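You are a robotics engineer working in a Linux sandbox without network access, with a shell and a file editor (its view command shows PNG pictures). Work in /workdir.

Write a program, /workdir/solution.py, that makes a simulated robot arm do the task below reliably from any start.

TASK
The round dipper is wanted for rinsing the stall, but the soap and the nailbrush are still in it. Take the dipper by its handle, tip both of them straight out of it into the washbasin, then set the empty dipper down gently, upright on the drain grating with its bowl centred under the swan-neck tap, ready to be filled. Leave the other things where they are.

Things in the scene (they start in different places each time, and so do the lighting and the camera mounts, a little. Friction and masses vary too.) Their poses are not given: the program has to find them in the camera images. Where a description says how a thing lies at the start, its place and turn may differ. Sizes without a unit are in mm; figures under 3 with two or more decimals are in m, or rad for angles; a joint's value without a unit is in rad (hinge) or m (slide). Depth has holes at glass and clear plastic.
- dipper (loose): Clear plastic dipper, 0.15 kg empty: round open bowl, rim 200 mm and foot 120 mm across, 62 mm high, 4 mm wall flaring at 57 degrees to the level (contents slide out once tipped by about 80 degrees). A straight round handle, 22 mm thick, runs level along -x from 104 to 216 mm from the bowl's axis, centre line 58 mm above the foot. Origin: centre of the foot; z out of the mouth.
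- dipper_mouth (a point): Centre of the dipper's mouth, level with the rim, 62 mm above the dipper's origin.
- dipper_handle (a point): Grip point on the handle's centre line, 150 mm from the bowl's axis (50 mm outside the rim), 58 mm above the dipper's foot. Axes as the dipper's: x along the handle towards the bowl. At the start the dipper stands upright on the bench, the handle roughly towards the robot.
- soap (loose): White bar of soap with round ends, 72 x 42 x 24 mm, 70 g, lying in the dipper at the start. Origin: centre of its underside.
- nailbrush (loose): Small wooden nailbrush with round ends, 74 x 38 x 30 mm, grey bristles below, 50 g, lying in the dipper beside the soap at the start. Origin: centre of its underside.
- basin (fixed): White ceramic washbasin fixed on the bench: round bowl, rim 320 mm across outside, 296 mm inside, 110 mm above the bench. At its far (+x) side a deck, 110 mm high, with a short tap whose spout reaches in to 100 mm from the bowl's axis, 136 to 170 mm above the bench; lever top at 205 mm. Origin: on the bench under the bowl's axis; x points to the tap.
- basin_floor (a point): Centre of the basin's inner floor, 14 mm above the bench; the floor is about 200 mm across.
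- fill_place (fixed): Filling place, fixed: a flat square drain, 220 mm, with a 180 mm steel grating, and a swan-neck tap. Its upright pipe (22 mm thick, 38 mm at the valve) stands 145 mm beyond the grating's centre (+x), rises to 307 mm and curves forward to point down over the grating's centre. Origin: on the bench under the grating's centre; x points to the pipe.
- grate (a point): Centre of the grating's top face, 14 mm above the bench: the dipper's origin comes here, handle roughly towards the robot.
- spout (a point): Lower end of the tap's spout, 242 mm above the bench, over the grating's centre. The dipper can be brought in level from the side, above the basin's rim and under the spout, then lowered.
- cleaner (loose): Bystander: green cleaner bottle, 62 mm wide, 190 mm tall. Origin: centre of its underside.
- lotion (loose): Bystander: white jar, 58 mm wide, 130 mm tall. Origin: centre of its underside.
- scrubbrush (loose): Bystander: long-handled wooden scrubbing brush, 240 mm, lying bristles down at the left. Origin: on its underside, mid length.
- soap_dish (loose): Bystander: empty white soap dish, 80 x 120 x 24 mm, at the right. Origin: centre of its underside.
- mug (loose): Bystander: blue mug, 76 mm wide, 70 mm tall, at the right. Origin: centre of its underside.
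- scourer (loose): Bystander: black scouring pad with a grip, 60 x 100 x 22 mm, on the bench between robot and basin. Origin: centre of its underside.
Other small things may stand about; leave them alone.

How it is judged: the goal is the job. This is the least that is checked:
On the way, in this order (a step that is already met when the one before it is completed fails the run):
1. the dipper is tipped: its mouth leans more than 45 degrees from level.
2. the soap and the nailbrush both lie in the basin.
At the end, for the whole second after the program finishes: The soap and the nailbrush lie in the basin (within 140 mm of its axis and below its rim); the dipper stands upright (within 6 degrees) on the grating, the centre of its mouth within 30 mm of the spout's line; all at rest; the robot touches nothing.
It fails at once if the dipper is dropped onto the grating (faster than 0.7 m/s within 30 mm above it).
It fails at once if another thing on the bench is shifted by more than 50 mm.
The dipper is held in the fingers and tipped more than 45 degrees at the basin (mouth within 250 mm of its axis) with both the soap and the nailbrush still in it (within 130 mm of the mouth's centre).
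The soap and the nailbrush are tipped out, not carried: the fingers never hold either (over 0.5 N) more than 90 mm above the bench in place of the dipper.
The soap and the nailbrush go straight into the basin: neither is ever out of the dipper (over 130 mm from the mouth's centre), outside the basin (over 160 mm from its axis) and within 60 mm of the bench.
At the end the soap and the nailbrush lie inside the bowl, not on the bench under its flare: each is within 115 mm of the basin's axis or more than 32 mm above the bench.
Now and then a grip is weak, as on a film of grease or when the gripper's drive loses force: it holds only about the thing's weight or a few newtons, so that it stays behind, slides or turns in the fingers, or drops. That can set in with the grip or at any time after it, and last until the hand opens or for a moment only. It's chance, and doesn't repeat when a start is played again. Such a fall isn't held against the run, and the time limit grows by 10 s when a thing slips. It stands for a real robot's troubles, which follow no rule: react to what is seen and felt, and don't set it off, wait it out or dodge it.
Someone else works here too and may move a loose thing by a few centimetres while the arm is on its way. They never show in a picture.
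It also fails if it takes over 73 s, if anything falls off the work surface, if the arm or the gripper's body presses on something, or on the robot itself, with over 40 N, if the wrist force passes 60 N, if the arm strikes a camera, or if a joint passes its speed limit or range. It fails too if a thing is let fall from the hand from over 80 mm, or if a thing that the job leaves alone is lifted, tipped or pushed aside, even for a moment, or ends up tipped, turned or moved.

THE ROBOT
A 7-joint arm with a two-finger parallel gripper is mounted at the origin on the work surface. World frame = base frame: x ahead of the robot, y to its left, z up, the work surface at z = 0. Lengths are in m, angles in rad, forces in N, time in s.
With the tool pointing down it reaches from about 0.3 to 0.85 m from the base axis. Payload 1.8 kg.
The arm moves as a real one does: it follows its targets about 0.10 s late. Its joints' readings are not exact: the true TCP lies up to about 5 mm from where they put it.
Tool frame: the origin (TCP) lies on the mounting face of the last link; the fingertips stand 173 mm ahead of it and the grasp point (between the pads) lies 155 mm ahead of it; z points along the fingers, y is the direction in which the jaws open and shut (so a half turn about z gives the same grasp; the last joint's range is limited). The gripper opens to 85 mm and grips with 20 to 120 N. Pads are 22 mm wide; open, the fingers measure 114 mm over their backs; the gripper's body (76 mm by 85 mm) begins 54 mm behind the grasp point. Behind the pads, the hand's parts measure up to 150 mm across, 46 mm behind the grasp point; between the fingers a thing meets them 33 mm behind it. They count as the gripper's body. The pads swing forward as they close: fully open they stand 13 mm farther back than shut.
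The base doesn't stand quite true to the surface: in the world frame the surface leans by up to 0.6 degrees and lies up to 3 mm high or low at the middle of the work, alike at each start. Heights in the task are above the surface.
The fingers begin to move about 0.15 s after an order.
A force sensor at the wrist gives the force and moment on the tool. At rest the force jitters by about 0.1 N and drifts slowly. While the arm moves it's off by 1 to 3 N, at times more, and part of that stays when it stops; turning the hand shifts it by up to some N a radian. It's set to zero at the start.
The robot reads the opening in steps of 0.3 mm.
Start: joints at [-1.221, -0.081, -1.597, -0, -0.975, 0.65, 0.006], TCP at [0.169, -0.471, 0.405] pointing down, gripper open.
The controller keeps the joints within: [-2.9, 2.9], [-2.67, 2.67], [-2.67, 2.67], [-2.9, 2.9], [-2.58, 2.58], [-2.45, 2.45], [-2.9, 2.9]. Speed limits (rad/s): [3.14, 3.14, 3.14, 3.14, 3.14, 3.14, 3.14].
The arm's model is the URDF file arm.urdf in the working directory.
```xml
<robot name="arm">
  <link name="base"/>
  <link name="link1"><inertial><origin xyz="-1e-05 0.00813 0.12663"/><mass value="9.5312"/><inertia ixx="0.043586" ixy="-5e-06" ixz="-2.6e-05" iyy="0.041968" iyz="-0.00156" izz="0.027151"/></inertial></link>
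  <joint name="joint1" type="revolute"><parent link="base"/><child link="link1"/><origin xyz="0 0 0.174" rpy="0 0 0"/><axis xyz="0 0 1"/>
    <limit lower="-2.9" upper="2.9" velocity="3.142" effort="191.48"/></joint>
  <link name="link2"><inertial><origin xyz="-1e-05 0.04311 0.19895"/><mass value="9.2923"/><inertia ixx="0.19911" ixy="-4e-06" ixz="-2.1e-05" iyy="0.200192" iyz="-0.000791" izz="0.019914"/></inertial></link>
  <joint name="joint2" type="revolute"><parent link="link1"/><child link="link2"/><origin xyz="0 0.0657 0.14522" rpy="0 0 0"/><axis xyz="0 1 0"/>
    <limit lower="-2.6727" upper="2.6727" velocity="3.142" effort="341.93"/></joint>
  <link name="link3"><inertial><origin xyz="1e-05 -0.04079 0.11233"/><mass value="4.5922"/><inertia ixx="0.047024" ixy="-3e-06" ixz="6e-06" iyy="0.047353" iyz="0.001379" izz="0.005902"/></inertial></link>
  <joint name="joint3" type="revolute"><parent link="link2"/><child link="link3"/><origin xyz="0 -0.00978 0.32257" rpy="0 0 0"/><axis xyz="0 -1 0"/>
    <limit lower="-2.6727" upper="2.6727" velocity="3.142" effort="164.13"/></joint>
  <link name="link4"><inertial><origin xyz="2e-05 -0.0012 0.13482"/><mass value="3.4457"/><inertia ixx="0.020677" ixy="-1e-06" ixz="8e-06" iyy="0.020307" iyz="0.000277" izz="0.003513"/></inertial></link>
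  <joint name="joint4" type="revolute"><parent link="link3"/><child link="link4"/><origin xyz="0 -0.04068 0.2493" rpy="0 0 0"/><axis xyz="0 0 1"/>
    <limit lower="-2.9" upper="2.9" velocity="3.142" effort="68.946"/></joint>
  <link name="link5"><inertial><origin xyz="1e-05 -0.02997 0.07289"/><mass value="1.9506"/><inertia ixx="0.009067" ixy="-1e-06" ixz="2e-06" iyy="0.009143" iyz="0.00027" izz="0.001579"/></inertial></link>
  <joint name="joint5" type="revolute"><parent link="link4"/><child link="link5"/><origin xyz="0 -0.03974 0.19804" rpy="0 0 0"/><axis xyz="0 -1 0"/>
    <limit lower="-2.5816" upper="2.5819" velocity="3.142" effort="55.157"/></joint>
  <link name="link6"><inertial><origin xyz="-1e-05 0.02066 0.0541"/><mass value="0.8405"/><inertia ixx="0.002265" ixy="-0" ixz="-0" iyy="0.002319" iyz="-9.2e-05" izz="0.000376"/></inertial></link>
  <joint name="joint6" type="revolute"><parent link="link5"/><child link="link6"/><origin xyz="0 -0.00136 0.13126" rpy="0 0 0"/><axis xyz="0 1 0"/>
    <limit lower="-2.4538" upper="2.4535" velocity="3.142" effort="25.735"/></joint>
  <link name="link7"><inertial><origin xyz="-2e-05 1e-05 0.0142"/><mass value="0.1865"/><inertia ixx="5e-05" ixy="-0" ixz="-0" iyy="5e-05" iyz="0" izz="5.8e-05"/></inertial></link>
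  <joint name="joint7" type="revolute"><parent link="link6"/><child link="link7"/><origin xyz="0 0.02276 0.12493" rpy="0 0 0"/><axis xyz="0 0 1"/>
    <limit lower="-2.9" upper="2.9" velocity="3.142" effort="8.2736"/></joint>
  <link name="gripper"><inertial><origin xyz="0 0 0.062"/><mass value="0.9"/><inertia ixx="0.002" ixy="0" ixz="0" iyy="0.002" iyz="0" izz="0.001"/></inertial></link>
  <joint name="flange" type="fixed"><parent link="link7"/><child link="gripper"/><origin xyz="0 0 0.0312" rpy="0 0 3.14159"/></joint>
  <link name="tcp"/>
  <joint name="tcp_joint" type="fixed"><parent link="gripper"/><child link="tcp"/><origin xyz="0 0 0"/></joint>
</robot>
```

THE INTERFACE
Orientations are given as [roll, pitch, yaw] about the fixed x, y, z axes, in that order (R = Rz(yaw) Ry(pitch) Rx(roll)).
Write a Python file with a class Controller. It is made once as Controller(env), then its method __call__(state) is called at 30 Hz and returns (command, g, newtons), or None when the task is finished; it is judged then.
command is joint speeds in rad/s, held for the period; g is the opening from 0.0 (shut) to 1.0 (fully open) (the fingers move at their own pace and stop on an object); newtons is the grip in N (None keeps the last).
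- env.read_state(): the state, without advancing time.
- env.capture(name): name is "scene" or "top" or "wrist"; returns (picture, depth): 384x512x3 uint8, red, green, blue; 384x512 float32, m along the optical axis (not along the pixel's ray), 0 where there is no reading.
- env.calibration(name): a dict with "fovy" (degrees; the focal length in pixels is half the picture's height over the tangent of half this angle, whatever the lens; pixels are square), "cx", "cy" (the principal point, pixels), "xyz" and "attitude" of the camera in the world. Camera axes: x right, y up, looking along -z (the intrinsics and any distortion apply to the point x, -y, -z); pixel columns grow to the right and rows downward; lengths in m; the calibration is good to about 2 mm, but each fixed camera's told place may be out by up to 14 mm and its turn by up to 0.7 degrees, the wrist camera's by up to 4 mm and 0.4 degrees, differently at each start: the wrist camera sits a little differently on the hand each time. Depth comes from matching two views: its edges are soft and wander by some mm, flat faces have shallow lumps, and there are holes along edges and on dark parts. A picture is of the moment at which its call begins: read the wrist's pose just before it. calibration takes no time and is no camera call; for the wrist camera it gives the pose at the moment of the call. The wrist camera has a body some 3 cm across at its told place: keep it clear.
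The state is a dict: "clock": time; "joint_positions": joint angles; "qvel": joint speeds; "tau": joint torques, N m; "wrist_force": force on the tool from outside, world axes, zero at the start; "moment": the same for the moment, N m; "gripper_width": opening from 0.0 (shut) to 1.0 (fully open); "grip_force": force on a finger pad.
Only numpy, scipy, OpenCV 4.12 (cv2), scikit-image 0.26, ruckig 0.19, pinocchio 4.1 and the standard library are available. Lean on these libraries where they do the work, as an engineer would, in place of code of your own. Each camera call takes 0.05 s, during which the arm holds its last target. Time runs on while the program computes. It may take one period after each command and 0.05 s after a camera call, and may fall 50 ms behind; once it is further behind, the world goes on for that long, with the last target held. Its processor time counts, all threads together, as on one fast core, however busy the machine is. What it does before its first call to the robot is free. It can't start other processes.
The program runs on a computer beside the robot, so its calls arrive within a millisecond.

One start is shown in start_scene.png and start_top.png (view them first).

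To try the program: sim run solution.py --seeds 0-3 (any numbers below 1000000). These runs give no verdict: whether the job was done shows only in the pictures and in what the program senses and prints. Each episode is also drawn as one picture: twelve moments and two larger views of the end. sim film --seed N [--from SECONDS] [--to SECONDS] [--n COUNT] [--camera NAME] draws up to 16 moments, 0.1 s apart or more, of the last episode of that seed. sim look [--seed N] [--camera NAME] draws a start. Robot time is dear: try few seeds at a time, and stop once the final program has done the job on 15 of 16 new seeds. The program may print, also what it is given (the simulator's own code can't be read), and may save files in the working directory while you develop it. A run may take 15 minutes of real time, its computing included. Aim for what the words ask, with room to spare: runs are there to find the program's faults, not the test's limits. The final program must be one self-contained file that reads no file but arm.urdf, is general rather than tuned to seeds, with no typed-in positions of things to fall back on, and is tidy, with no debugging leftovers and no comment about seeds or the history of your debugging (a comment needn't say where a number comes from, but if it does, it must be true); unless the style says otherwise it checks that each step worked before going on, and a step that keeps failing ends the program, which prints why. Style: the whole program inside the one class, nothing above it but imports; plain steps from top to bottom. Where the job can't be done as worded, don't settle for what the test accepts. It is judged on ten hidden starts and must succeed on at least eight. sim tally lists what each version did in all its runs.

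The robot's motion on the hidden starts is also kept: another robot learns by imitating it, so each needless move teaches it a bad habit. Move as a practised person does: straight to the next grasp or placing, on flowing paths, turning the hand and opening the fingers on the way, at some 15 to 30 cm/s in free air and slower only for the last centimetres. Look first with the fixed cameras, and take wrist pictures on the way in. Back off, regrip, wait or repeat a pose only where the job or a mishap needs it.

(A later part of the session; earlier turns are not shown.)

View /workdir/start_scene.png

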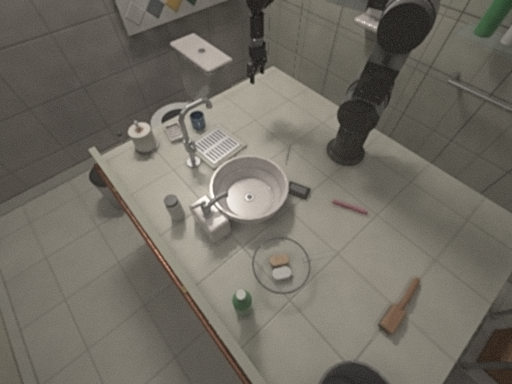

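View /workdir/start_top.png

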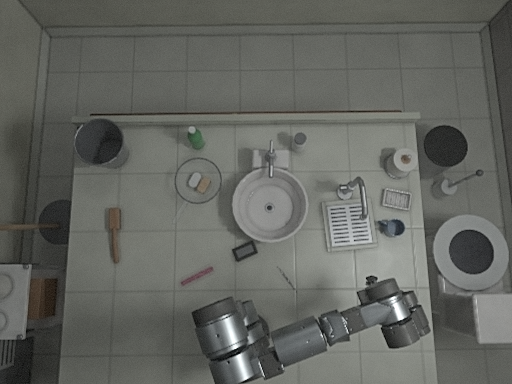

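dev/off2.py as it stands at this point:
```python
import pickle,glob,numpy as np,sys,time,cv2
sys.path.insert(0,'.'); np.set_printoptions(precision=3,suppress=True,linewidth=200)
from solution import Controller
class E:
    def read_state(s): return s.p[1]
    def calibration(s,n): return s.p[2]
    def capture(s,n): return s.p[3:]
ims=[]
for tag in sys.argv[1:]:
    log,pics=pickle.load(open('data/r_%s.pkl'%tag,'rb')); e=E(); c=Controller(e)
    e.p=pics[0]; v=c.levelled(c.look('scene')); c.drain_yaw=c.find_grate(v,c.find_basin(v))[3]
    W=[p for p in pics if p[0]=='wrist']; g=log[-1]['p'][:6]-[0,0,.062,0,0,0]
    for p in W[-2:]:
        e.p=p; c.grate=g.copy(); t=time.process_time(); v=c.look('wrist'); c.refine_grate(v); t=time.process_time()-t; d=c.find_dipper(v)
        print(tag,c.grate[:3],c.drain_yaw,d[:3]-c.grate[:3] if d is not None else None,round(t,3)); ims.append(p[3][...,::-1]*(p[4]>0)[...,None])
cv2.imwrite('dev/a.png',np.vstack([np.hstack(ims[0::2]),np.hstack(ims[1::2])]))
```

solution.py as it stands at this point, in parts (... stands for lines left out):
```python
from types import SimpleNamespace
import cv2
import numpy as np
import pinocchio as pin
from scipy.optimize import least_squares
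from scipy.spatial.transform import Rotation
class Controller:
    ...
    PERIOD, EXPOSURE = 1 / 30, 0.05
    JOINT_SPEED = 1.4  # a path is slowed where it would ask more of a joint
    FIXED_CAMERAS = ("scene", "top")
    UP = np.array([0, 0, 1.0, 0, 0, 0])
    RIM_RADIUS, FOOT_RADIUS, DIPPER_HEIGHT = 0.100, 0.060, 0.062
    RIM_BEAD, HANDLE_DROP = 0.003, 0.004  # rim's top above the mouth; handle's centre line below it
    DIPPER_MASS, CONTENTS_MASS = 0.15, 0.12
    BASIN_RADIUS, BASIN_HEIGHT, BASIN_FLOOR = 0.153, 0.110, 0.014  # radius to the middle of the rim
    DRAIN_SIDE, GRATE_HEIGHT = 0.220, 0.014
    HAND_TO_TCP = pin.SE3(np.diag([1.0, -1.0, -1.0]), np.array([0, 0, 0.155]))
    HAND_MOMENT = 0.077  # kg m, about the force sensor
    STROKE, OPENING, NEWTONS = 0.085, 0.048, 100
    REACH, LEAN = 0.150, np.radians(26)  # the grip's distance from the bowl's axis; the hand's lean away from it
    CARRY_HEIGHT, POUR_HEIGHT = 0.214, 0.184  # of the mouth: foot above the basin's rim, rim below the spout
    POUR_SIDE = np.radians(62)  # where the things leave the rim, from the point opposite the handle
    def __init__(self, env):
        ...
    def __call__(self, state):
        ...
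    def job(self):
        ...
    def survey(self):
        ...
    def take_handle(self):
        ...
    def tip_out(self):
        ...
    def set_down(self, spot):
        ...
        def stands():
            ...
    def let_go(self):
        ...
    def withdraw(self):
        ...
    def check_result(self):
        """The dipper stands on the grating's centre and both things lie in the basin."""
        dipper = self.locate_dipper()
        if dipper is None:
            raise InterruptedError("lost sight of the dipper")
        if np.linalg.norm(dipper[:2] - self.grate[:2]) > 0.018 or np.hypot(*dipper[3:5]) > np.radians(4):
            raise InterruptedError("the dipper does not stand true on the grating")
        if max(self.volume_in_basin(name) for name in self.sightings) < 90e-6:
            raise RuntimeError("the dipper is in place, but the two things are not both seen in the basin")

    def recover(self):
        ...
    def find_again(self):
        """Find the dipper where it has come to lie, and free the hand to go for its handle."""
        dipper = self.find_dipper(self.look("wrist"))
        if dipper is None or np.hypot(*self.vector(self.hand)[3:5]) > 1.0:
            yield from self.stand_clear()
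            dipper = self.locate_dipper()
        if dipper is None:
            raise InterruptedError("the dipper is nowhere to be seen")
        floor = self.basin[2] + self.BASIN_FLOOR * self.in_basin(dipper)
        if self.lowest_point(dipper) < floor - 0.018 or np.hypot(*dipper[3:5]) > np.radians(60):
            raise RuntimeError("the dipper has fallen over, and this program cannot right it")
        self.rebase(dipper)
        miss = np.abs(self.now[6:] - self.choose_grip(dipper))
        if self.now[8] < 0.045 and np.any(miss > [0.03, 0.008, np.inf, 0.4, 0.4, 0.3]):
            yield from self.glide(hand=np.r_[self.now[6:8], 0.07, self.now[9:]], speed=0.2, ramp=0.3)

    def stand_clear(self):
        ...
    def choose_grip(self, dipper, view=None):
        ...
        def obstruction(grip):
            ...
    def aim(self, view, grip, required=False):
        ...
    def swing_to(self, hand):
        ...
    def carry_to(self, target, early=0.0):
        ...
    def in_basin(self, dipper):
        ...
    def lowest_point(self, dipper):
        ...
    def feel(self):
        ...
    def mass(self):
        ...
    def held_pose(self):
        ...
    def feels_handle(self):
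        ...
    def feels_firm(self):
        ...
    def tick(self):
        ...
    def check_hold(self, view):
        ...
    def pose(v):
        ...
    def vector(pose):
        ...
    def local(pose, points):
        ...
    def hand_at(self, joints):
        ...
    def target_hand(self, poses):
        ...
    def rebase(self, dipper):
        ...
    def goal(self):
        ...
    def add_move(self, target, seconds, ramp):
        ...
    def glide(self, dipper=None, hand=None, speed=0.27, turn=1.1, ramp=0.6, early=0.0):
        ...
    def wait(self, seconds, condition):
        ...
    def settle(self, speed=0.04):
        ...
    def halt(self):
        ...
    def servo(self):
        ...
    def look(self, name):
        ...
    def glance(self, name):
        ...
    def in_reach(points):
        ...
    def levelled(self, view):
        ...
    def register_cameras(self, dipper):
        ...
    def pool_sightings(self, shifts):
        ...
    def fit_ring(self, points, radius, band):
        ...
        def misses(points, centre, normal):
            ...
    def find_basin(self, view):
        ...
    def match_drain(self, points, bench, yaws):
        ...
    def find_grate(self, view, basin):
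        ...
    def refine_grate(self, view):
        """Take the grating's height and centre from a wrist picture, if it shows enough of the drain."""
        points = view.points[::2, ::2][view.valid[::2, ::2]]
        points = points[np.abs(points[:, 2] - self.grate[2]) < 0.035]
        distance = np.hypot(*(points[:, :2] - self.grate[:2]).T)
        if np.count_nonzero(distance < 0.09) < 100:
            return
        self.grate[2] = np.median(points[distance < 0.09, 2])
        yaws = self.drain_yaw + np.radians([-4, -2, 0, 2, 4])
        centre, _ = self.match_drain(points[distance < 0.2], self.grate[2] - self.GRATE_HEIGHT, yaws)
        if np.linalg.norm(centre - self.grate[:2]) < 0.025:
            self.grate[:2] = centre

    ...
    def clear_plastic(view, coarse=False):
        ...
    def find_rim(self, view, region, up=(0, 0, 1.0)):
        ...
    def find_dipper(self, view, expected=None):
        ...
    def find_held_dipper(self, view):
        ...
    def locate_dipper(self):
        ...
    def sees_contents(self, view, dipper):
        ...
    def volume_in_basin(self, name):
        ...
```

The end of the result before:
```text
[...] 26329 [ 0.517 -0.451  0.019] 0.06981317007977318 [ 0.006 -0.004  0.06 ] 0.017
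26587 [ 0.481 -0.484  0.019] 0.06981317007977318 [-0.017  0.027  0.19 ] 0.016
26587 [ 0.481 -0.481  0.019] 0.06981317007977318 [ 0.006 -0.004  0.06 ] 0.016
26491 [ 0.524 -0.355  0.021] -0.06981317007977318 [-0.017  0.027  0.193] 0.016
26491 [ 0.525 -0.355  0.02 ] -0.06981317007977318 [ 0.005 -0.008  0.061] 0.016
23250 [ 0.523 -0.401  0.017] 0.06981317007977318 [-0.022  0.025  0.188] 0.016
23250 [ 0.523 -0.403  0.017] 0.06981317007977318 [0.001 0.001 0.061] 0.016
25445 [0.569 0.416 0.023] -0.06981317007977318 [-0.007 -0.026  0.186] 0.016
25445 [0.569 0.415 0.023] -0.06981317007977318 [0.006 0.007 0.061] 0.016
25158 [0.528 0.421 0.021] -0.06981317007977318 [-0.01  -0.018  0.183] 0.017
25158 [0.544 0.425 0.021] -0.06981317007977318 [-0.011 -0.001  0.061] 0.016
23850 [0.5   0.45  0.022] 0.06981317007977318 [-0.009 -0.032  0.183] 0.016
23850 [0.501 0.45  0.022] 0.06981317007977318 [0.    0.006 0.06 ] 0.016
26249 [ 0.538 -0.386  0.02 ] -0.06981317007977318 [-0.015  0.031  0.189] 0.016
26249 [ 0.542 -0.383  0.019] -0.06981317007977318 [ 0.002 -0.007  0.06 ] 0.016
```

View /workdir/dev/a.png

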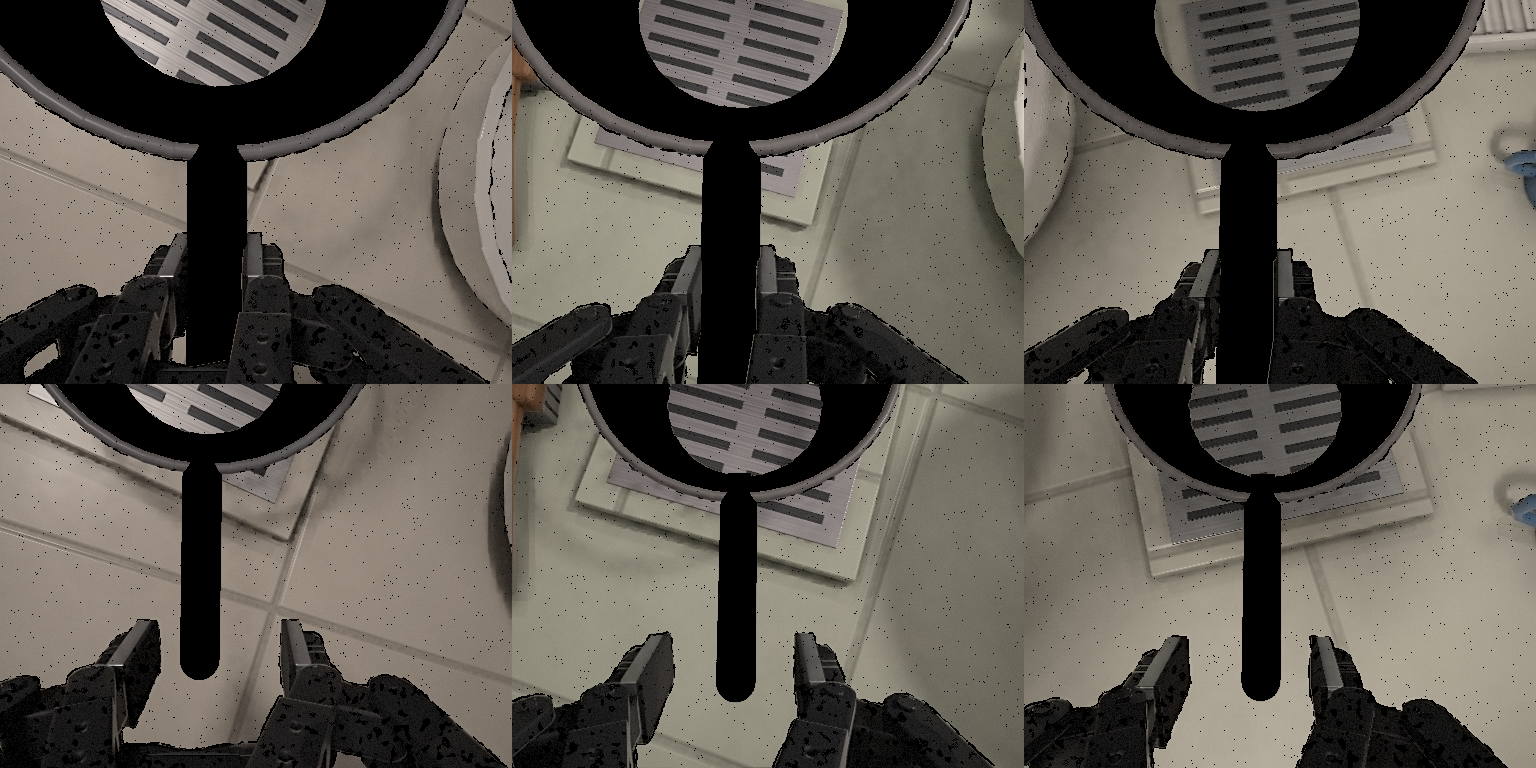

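```bash
cd /workdir; python3 - <<'E'
s=open('solution.py').read()
def rep(a,b):
    global s
    assert s.count(a)==1,a
    s=s.replace(a,b)
rep("""        centre, _ = self.match_drain(points[distance < 0.2], self.grate[2] - self.GRATE_HEIGHT, yaws)
        if np.linalg.norm(centre - self.grate[:2]) < 0.025:
            self.grate[:2] = centre
""","""        points = points[distance < 0.2]
        centre, yaw = self.match_drain(points, self.grate[2] - self.GRATE_HEIGHT, yaws)
        x, y, z = np.abs(self.local(self.pose([*centre, self.grate[2], 0, 0, yaw]), points)).T
        on_drain = (np.maximum(x, y) < self.DRAIN_SIDE / 2) & (z < self.GRATE_HEIGHT / 2)
        edges_seen = all(np.count_nonzero(on_drain & (out > self.DRAIN_SIDE / 2 - 0.012)) > 80 for out in (x, y))
        if edges_seen and np.linalg.norm(centre - self.grate[:2]) < 0.025:
            self.grate[:2] = centre
""")
rep("""        dipper = self.locate_dipper()
        if dipper is None:
            raise InterruptedError("lost sight of the dipper")
        if np.linalg.norm(dipper[:2] - self.grate""","""        self.refine_grate(self.look("wrist"))
        dipper = self.locate_dipper()
        if dipper is None:
            raise InterruptedError("lost sight of the dipper")
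        if np.linalg.norm(dipper[:2] - self.grate""")
open('solution.py','w').write(s)
t=s.replace("        if edges_seen and","        print('   yaw %.1f'%np.degrees(yaw),[np.count_nonzero(on_drain & (out > self.DRAIN_SIDE / 2 - 0.012)) for out in (x,y)],end=' ')\n        if edges_seen and")
open('dev/soldbg.py','w').write(t)
E
sed 's/from solution/from soldbg/' dev/off2.py > dev/off3.py; python3 dev/off3.py 22538 26356 24873 27078 23589 24759 26823 26329 23250 25158 23850 26249; sed -n 1,290p solution.py
```

```text
   yaw 4.0 [np.int64(643), np.int64(501)] 22538 [0.567 0.327 0.023] 0.06981317007977318 [-0.01  -0.032  0.183] 0.019
   yaw 4.0 [np.int64(909), np.int64(751)] 22538 [0.566 0.328 0.022] 0.06981317007977318 [0.006 0.004 0.06 ] 0.016
   yaw -2.0 [np.int64(626), np.int64(563)] 26356 [ 0.55  -0.437  0.02 ] -0.06981317007977318 [-0.023  0.036  0.187] 0.016
   yaw 0.0 [np.int64(989), np.int64(730)] 26356 [ 0.551 -0.434  0.019] -0.06981317007977318 [ 0.002 -0.008  0.061] 0.017
   yaw 6.0 [np.int64(902), np.int64(415)] 24873 [ 0.491 -0.361  0.02 ] 0.06981317007977318 [-0.018  0.03   0.183] 0.017
   yaw 6.0 [np.int64(903), np.int64(869)] 24873 [ 0.489 -0.361  0.02 ] 0.06981317007977318 [ 0.006 -0.006  0.06 ] 0.016
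   yaw 4.0 [np.int64(709), np.int64(416)] 27078 [0.498 0.451 0.02 ] 0.06981317007977318 [-0.004 -0.032  0.181] 0.016
   yaw 4.0 [np.int64(990), np.int64(811)] 27078 [0.499 0.45  0.02 ] 0.06981317007977318 [0.004 0.006 0.06 ] 0.016
   yaw -4.0 [np.int64(889), np.int64(585)] 23589 [ 0.467 -0.45   0.015] -0.06981317007977318 [-0.012  0.037  0.183] 0.016
   yaw -4.0 [np.int64(864), np.int64(668)] 23589 [ 0.47  -0.446  0.014] -0.06981317007977318 [-0.001 -0.007  0.06 ] 0.017
   yaw -2.0 [np.int64(681), np.int64(402)] 24759 [0.545 0.348 0.025] -0.06981317007977318 [-0.014 -0.037  0.183] 0.016
   yaw -6.0 [np.int64(834), np.int64(817)] 24759 [0.54  0.344 0.024] -0.06981317007977318 [0.006 0.004 0.06 ] 0.016
   yaw -6.0 [np.int64(718), np.int64(510)] 26823 [0.564 0.44  0.025] -0.06981317007977318 [-0.004 -0.013  0.127] 0.016
   yaw -6.0 [np.int64(825), np.int64(814)] 26823 [0.563 0.44  0.024] -0.06981317007977318 [ 0.009 -0.005  0.06 ] 0.016
   yaw 4.0 [np.int64(772), np.int64(379)] 26329 [ 0.516 -0.453  0.019] 0.06981317007977318 [-0.009  0.037  0.188] 0.017
   yaw 4.0 [np.int64(957), np.int64(771)] 26329 [ 0.517 -0.451  0.019] 0.06981317007977318 [ 0.006 -0.004  0.06 ] 0.017
   yaw 6.0 [np.int64(553), np.int64(540)] 23250 [ 0.523 -0.401  0.017] 0.06981317007977318 [-0.022  0.025  0.188] 0.016
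   yaw 4.0 [np.int64(933), np.int64(822)] 23250 [ 0.523 -0.403  0.017] 0.06981317007977318 [0.001 0.001 0.061] 0.016
   yaw 0.0 [np.int64(15), np.int64(6)] 25158 [0.53  0.419 0.021] -0.06981317007977318 [-0.012 -0.015  0.183] 0.015
   yaw -4.0 [np.int64(1103), np.int64(478)] 25158 [0.544 0.425 0.021] -0.06981317007977318 [-0.011 -0.001  0.061] 0.016
   yaw 4.0 [np.int64(678), np.int64(405)] 23850 [0.5   0.45  0.022] 0.06981317007977318 [-0.009 -0.032  0.183] 0.016
   yaw 4.0 [np.int64(988), np.int64(843)] 23850 [0.501 0.45  0.022] 0.06981317007977318 [0.    0.006 0.06 ] 0.017
   yaw -2.0 [np.int64(558), np.int64(500)] 26249 [ 0.538 -0.386  0.02 ] -0.06981317007977318 [-0.015  0.031  0.189] 0.016
   yaw -2.0 [np.int64(975), np.int64(681)] 26249 [ 0.542 -0.383  0.019] -0.06981317007977318 [ 0.002 -0.007  0.06 ] 0.016
from types import SimpleNamespace

import cv2
import numpy as np
import pinocchio as pin
from scipy.optimize import least_squares
from scipy.spatial.transform import Rotation


class Controller:
    """Tips the dipper out into the basin and stands it on the grating under the tap.

    A pose is six numbers: x, y, z, a tilt (rotation vector about x and y) and a yaw.
    The arm is steered by two poses, kept together in self.now: the dipper's mouth in
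    the world, and the hand in the dipper's frame. The hand's frame lies between the
    pads, with x towards the wrist camera and z towards the wrist.

    The steps are generators that yield once per control period. A mishap raises
    InterruptedError and is dealt with; RuntimeError ends the program.
    """

    PERIOD, EXPOSURE = 1 / 30, 0.05
    JOINT_SPEED = 1.4  # a path is slowed where it would ask more of a joint
    FIXED_CAMERAS = ("scene", "top")
    UP = np.array([0, 0, 1.0, 0, 0, 0])

    RIM_RADIUS, FOOT_RADIUS, DIPPER_HEIGHT = 0.100, 0.060, 0.062
    RIM_BEAD, HANDLE_DROP = 0.003, 0.004  # rim's top above the mouth; handle's centre line below it
    DIPPER_MASS, CONTENTS_MASS = 0.15, 0.12
    BASIN_RADIUS, BASIN_HEIGHT, BASIN_FLOOR = 0.153, 0.110, 0.014  # radius to the middle of the rim
    DRAIN_SIDE, GRATE_HEIGHT = 0.220, 0.014

    HAND_TO_TCP = pin.SE3(np.diag([1.0, -1.0, -1.0]), np.array([0, 0, 0.155]))
    HAND_MOMENT = 0.077  # kg m, about the force sensor
    STROKE, OPENING, NEWTONS = 0.085, 0.048, 100
    REACH, LEAN = 0.150, np.radians(26)  # the grip's distance from the bowl's axis; the hand's lean away from it

    CARRY_HEIGHT, POUR_HEIGHT = 0.214, 0.184  # of the mouth: foot above the basin's rim, rim below the spout
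    POUR_SIDE = np.radians(62)  # where the things leave the rim, from the point opposite the handle

    def __init__(self, env):
        self.env = env
        self.model = pin.buildModelFromUrdf("arm.urdf")
        self.data = self.model.createData()
        self.tcp = self.model.getFrameId("tcp")
        self.rng = np.random.default_rng(0)
        self.correction = {name: pin.SE3.Identity() for name in ("scene", "top", "wrist")}
        self.moves, self.rate = [], np.zeros(12)
        self.hurry = self.throttle = 1.0
        self.opening = self.STROKE
        self.holding = self.firm = self.airborne = self.tipped = self.emptied = False
        self.slips, self.start_place = 0, None
        self.velocity, self.load, self.usual_load = np.zeros(3), 0.0, 0.0
        self.last_look, self.look_due = 0.0, np.inf
        self.steps = self.job()

    def __call__(self, state):
        self.state = state
        self.feel()
        try:
            next(self.steps)
        except StopIteration:
            return None
        except RuntimeError as why:
            print(f"Stopped at {state['clock']:.1f} s: {why}")
            return None
        return self.servo(), self.opening / self.STROKE, self.NEWTONS

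    # ------------------------------------------------------------------ the job

    def job(self):
        self.joints = self.state["joint_positions"].copy()
        self.posture = self.joints.copy()
        self.survey()
        mishap = None
        for _ in range(9):
            try:
                if mishap:
                    yield from self.recover()
                if not self.holding:
                    yield from self.take_handle()
                if not self.emptied:
                    yield from self.tip_out()
                yield from self.set_down(self.grate)
                yield from self.withdraw()
                self.check_result()
                print(f"Done after {self.state['clock']:.1f} s.")
                return
            except InterruptedError as what:
                mishap = what
                print(f"{self.state['clock']:.1f} s: {what}")
        raise RuntimeError(f"too many mishaps, the last being: {mishap}")

    def survey(self):
        """Find the basin, the grating and the dipper with the fixed cameras."""
        self.sightings, dippers = {}, []
        for name in self.FIXED_CAMERAS * 3:
            if name in self.sightings:
                continue
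            view = self.levelled(self.look(name))
            basin = self.find_basin(view)
            grate = None if basin is None else self.find_grate(view, basin)
            dipper = self.find_dipper(view)
            if grate is not None and dipper is not None:
                self.sightings[name] = SimpleNamespace(view=view, basin=basin, grate=grate[:3])
                self.drain_yaw = grate[3]
                dippers.append(dipper)
        if not dippers:
            raise RuntimeError("neither fixed camera finds the basin, the grating and the dipper")
        self.pool_sightings({name: np.zeros(3) for name in self.sightings})
        dipper = np.mean(dippers, axis=0)
        dipper[2:5] = self.DIPPER_HEIGHT, 0, 0
        self.side = np.sign(self.basin[1] - self.grate[1])
        self.rebase(dipper)

    def take_handle(self):
        """Come down on the handle, correcting the aim from wrist pictures, and grip it."""
        self.opening = self.OPENING
        grip = self.choose_grip(self.goal()[:6])
        if np.linalg.norm(self.goal()[6:8] - grip[:2]) > 0.04:
            yield from self.swing_to(grip + 0.14 * self.UP)
            grip = self.aim((yield from self.glance("wrist")), grip)
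        if self.goal()[8] > 0.02:
            yield from self.glide(hand=grip + 0.05 * self.UP, speed=0.18, ramp=0.4)
            view = yield from self.glance("wrist")
            before = self.target_hand(self.goal()).translation
            grip = self.aim(view, grip, required=True)
            self.add_move(np.r_[self.goal()[:6], grip + 0.05 * self.UP], 0.15, 0.3)
            if np.linalg.norm(self.target_hand(self.goal()).translation - before) > 0.010:
                yield from self.settle()
        yield from self.glide(hand=grip, speed=0.13, ramp=0.35)
        yield from self.settle(0.08)

        dipper = self.find_dipper(self.look("wrist"), self.goal()[:6])
        if dipper is None:
            raise InterruptedError("lost sight of the dipper")
        at = self.pose(dipper).actInv(self.hand.translation)
        if abs(at[1]) > 0.010 or abs(at[0] - grip[0]) > 0.015 or abs(at[2] - grip[2]) > 0.010:
            raise InterruptedError("the handle is not between the pads")
        self.usual_load = self.load
        self.opening = 0
        yield
        if self.start_place is None:
            self.register_cameras(dipper)
            self.start_place = np.r_[dipper[:2], dipper[2] - self.DIPPER_HEIGHT, 0, 0, dipper[5]]
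        else:
            views = [self.look(name) for name in self.sightings]
            self.tipped = self.emptied = not any(self.sees_contents(view, self.pose(dipper)) for view in views)
        yield from self.wait(0.7, lambda: self.state["grip_force"] > 0.8 * self.NEWTONS)
        if not (self.feels_handle() and self.feels_firm()):
            raise InterruptedError("no firm grip on the handle")
        dipper = self.find_held_dipper(self.look("wrist"))
        if dipper is None:
            raise InterruptedError("cannot see the dipper in the hand")
        self.rebase(dipper)
        self.holding, self.firm, self.slips = True, True, 0
        self.taken_from, self.taken_height = dipper, self.hand.translation[2]

    def tip_out(self):
        """Carry the dipper over the basin and tip it, with the wrist on the side away from the swan neck."""
        over = np.r_[self.basin + [-0.035, -0.015 * self.side, self.CARRY_HEIGHT], 0, 0, -0.25 * self.side]
        if not (self.airborne and np.linalg.norm(self.now[:2] - over[:2]) < 0.06):
            yield from self.carry_to(over, early=0.2)
        axis = np.array([-self.side * np.sin(self.POUR_SIDE), np.cos(self.POUR_SIDE)])
        for tilt in np.radians([105, 122]):
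            if not self.tipped:
                yield from self.glide(np.r_[over[:2], self.POUR_HEIGHT + self.basin[2], tilt * axis, 0], turn=0.9)
                yield from self.settle(0.08)
                self.check_hold(self.look("wrist"))
                self.tipped = True
            yield from self.glide(over, turn=1.0)
            view = yield from self.glance("top")
            self.tipped = self.emptied = not self.sees_contents(view, self.held_pose())
            if self.emptied:
                return
        raise RuntimeError("the things do not slide out of the dipper")

    def set_down(self, spot):
        """Bring the dipper level over the spot (the pose of its foot), lower it until it stands, and let go."""
        standing = spot + self.DIPPER_HEIGHT * self.UP
        if np.linalg.norm(self.goal()[:2] - spot[:2]) > 0.06:
            yield from self.carry_to(np.r_[spot[0] - 0.015, spot[1], self.CARRY_HEIGHT + self.basin[2], 0, 0, spot[5]])
        if self.goal()[2] > standing[2] + 0.085:
            yield from self.glide(standing + 0.085 * self.UP, speed=0.2, turn=0.5, ramp=0.5)
            view = yield from self.glance("wrist")
            if spot is self.grate:
                self.refine_grate(view)
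                standing = self.grate + self.DIPPER_HEIGHT * self.UP
            self.check_hold(view)
        yield from self.glide(standing + 0.014 * self.UP, speed=0.18, turn=0.4, ramp=0.4)
        yield from self.wait(0.6, lambda: self.held_pose().translation[2] < standing[2] + 0.035)
        self.airborne, self.taken_height = False, np.inf
        self.add_move(np.r_[standing - 0.02 * self.UP, self.goal()[6:]], 0.9, 0.3)

        def stands():
            low = self.held_pose().translation[2] < standing[2] + 0.015
            return low and self.load < self.usual_load - 2.0 * self.mass()

        if not (yield from self.wait(1.6, stands)):
            self.check_hold(self.look("wrist"))
        self.moves = []
        yield from self.let_go()

    def let_go(self):
        self.holding, self.airborne, self.opening = False, False, self.OPENING
        if not (yield from self.wait(1.0, lambda: self.state["gripper_width"] * self.STROKE > 0.036)):
            raise RuntimeError("the fingers do not open")

    def withdraw(self):
        yield from self.glide(hand=self.goal()[6:] + [-0.04, 0, 0.085, 0, 0, 0], speed=0.22, ramp=0.4)
        yield from self.settle(0.08)

    def check_result(self):
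        """The dipper stands on the grating's centre and both things lie in the basin."""
        self.refine_grate(self.look("wrist"))
        dipper = self.locate_dipper()
        if dipper is None:
            raise InterruptedError("lost sight of the dipper")
        if np.linalg.norm(dipper[:2] - self.grate[:2]) > 0.018 or np.hypot(*dipper[3:5]) > np.radians(4):
            raise InterruptedError("the dipper does not stand true on the grating")
        if max(self.volume_in_basin(name) for name in self.sightings) < 90e-6:
            raise RuntimeError("the dipper is in place, but the two things are not both seen in the basin")

    def recover(self):
        """After a mishap: stop, then go on with the dipper, or stand it down, or find it to take it again."""
        yield from self.halt()
        if self.holding and self.feels_handle():
            dipper = self.find_held_dipper(self.look("wrist"))
            if dipper is None:
                raise InterruptedError("something is in the hand, but the dipper is not seen there")
            moved = np.linalg.norm(dipper[:3] - self.held_pose().translation) > 0.010
            self.rebase(dipper)
            self.usual_load, self.firm, self.slips = self.load, self.feels_firm(), self.slips + 1
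            near_start = np.linalg.norm(dipper[:2] - self.taken_from[:2]) < 0.06
            barely_lifted = near_start and self.lowest_point(dipper) < self.lowest_point(self.taken_from) + 0.03
            if self.firm and self.slips <= 2 and not (moved and barely_lifted):
                return
            if near_start:
                self.airborne, self.taken_height = False, np.inf
                yield from self.glide(self.taken_from, speed=0.12, turn=0.4, ramp=0.5)
                yield from self.settle()
            elif self.emptied:
                return
            else:
                yield from self.set_down(self.start_place)
        yield from self.let_go()
        yield from self.find_again()

    def find_again(self):
        """Find the dipper where it has come to lie, and free the hand to go for its handle."""
        dipper = self.find_dipper(self.look("wrist"))
        if dipper is None or np.hypot(*self.vector(self.hand)[3:5]) > 1.0:
            yield from self.stand_clear()
            dipper = self.locate_dipper()
        if dipper is None:
            raise InterruptedError("the dipper is nowhere to be seen")
        floor = self.basin[2] + self.BASIN_FLOOR * self.in_basin(dipper)
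        if self.lowest_point(dipper) < floor - 0.018 or np.hypot(*dipper[3:5]) > np.radians(60):
            raise RuntimeError("the dipper has fallen over, and this program cannot right it")
        self.rebase(dipper)
        miss = np.abs(self.now[6:] - self.choose_grip(dipper))
        if self.now[8] < 0.045 and np.any(miss > [0.03, 0.008, np.inf, 0.4, 0.4, 0.3]):
            yield from self.glide(hand=np.r_[self.now[6:8], 0.07, self.now[9:]], speed=0.2, ramp=0.3)

    def stand_clear(self):
        """Raise the empty hand to where it hides little and its camera overlooks the bench below."""
        hand = self.vector(self.target_hand(self.now))
        yaw = self.now[5] if abs(self.now[5]) < 0.8 else 0
        self.rebase(np.r_[hand[:3], 0, 0, yaw])
        rise = max(0.25 - hand[2], 0)
        if hand[2] < 0.17:
            yield from self.glide(hand=self.goal()[6:] + (0.17 - hand[2]) * self.UP, ramp=0.4)
        yield from self.glide(hand=[0, 0, rise, 0, -self.LEAN, 0])
        yield from self.settle()

    # ------------------------------------------------------------------ parts of the steps

    def choose_grip(self, dipper, view=None):
        """The hand's pose on the handle: from above, and where the fingers meet nothing else."""
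        frame = self.pose(dipper)
        up = frame.rotation[2]
        roll = np.clip(-np.arctan2(up[1], up[2]), -0.35, 0.35)
        lean = np.clip(self.LEAN - np.arcsin(up[0]), 0, self.LEAN)
        turn = self.vector(pin.SE3(pin.exp3(np.array([roll, 0, 0])) @ pin.exp3(np.array([0, -lean, 0])), np.zeros(3)))[3:]
        grips = [np.r_[-self.REACH - more, 0, -self.HANDLE_DROP, turn] for more in (0, -0.015, 0.015, 0.03, 0.045)]
        if view is None:
            return grips[0]
        points, valid = view.points[::3, ::3], view.valid[::3, ::3]
        fingers = valid & (self.local(view.hand, points)[..., 2] > -0.03)
        points = points[valid & (cv2.dilate(fingers.astype(np.uint8), np.ones((7, 7), np.uint8)) == 0)]
```

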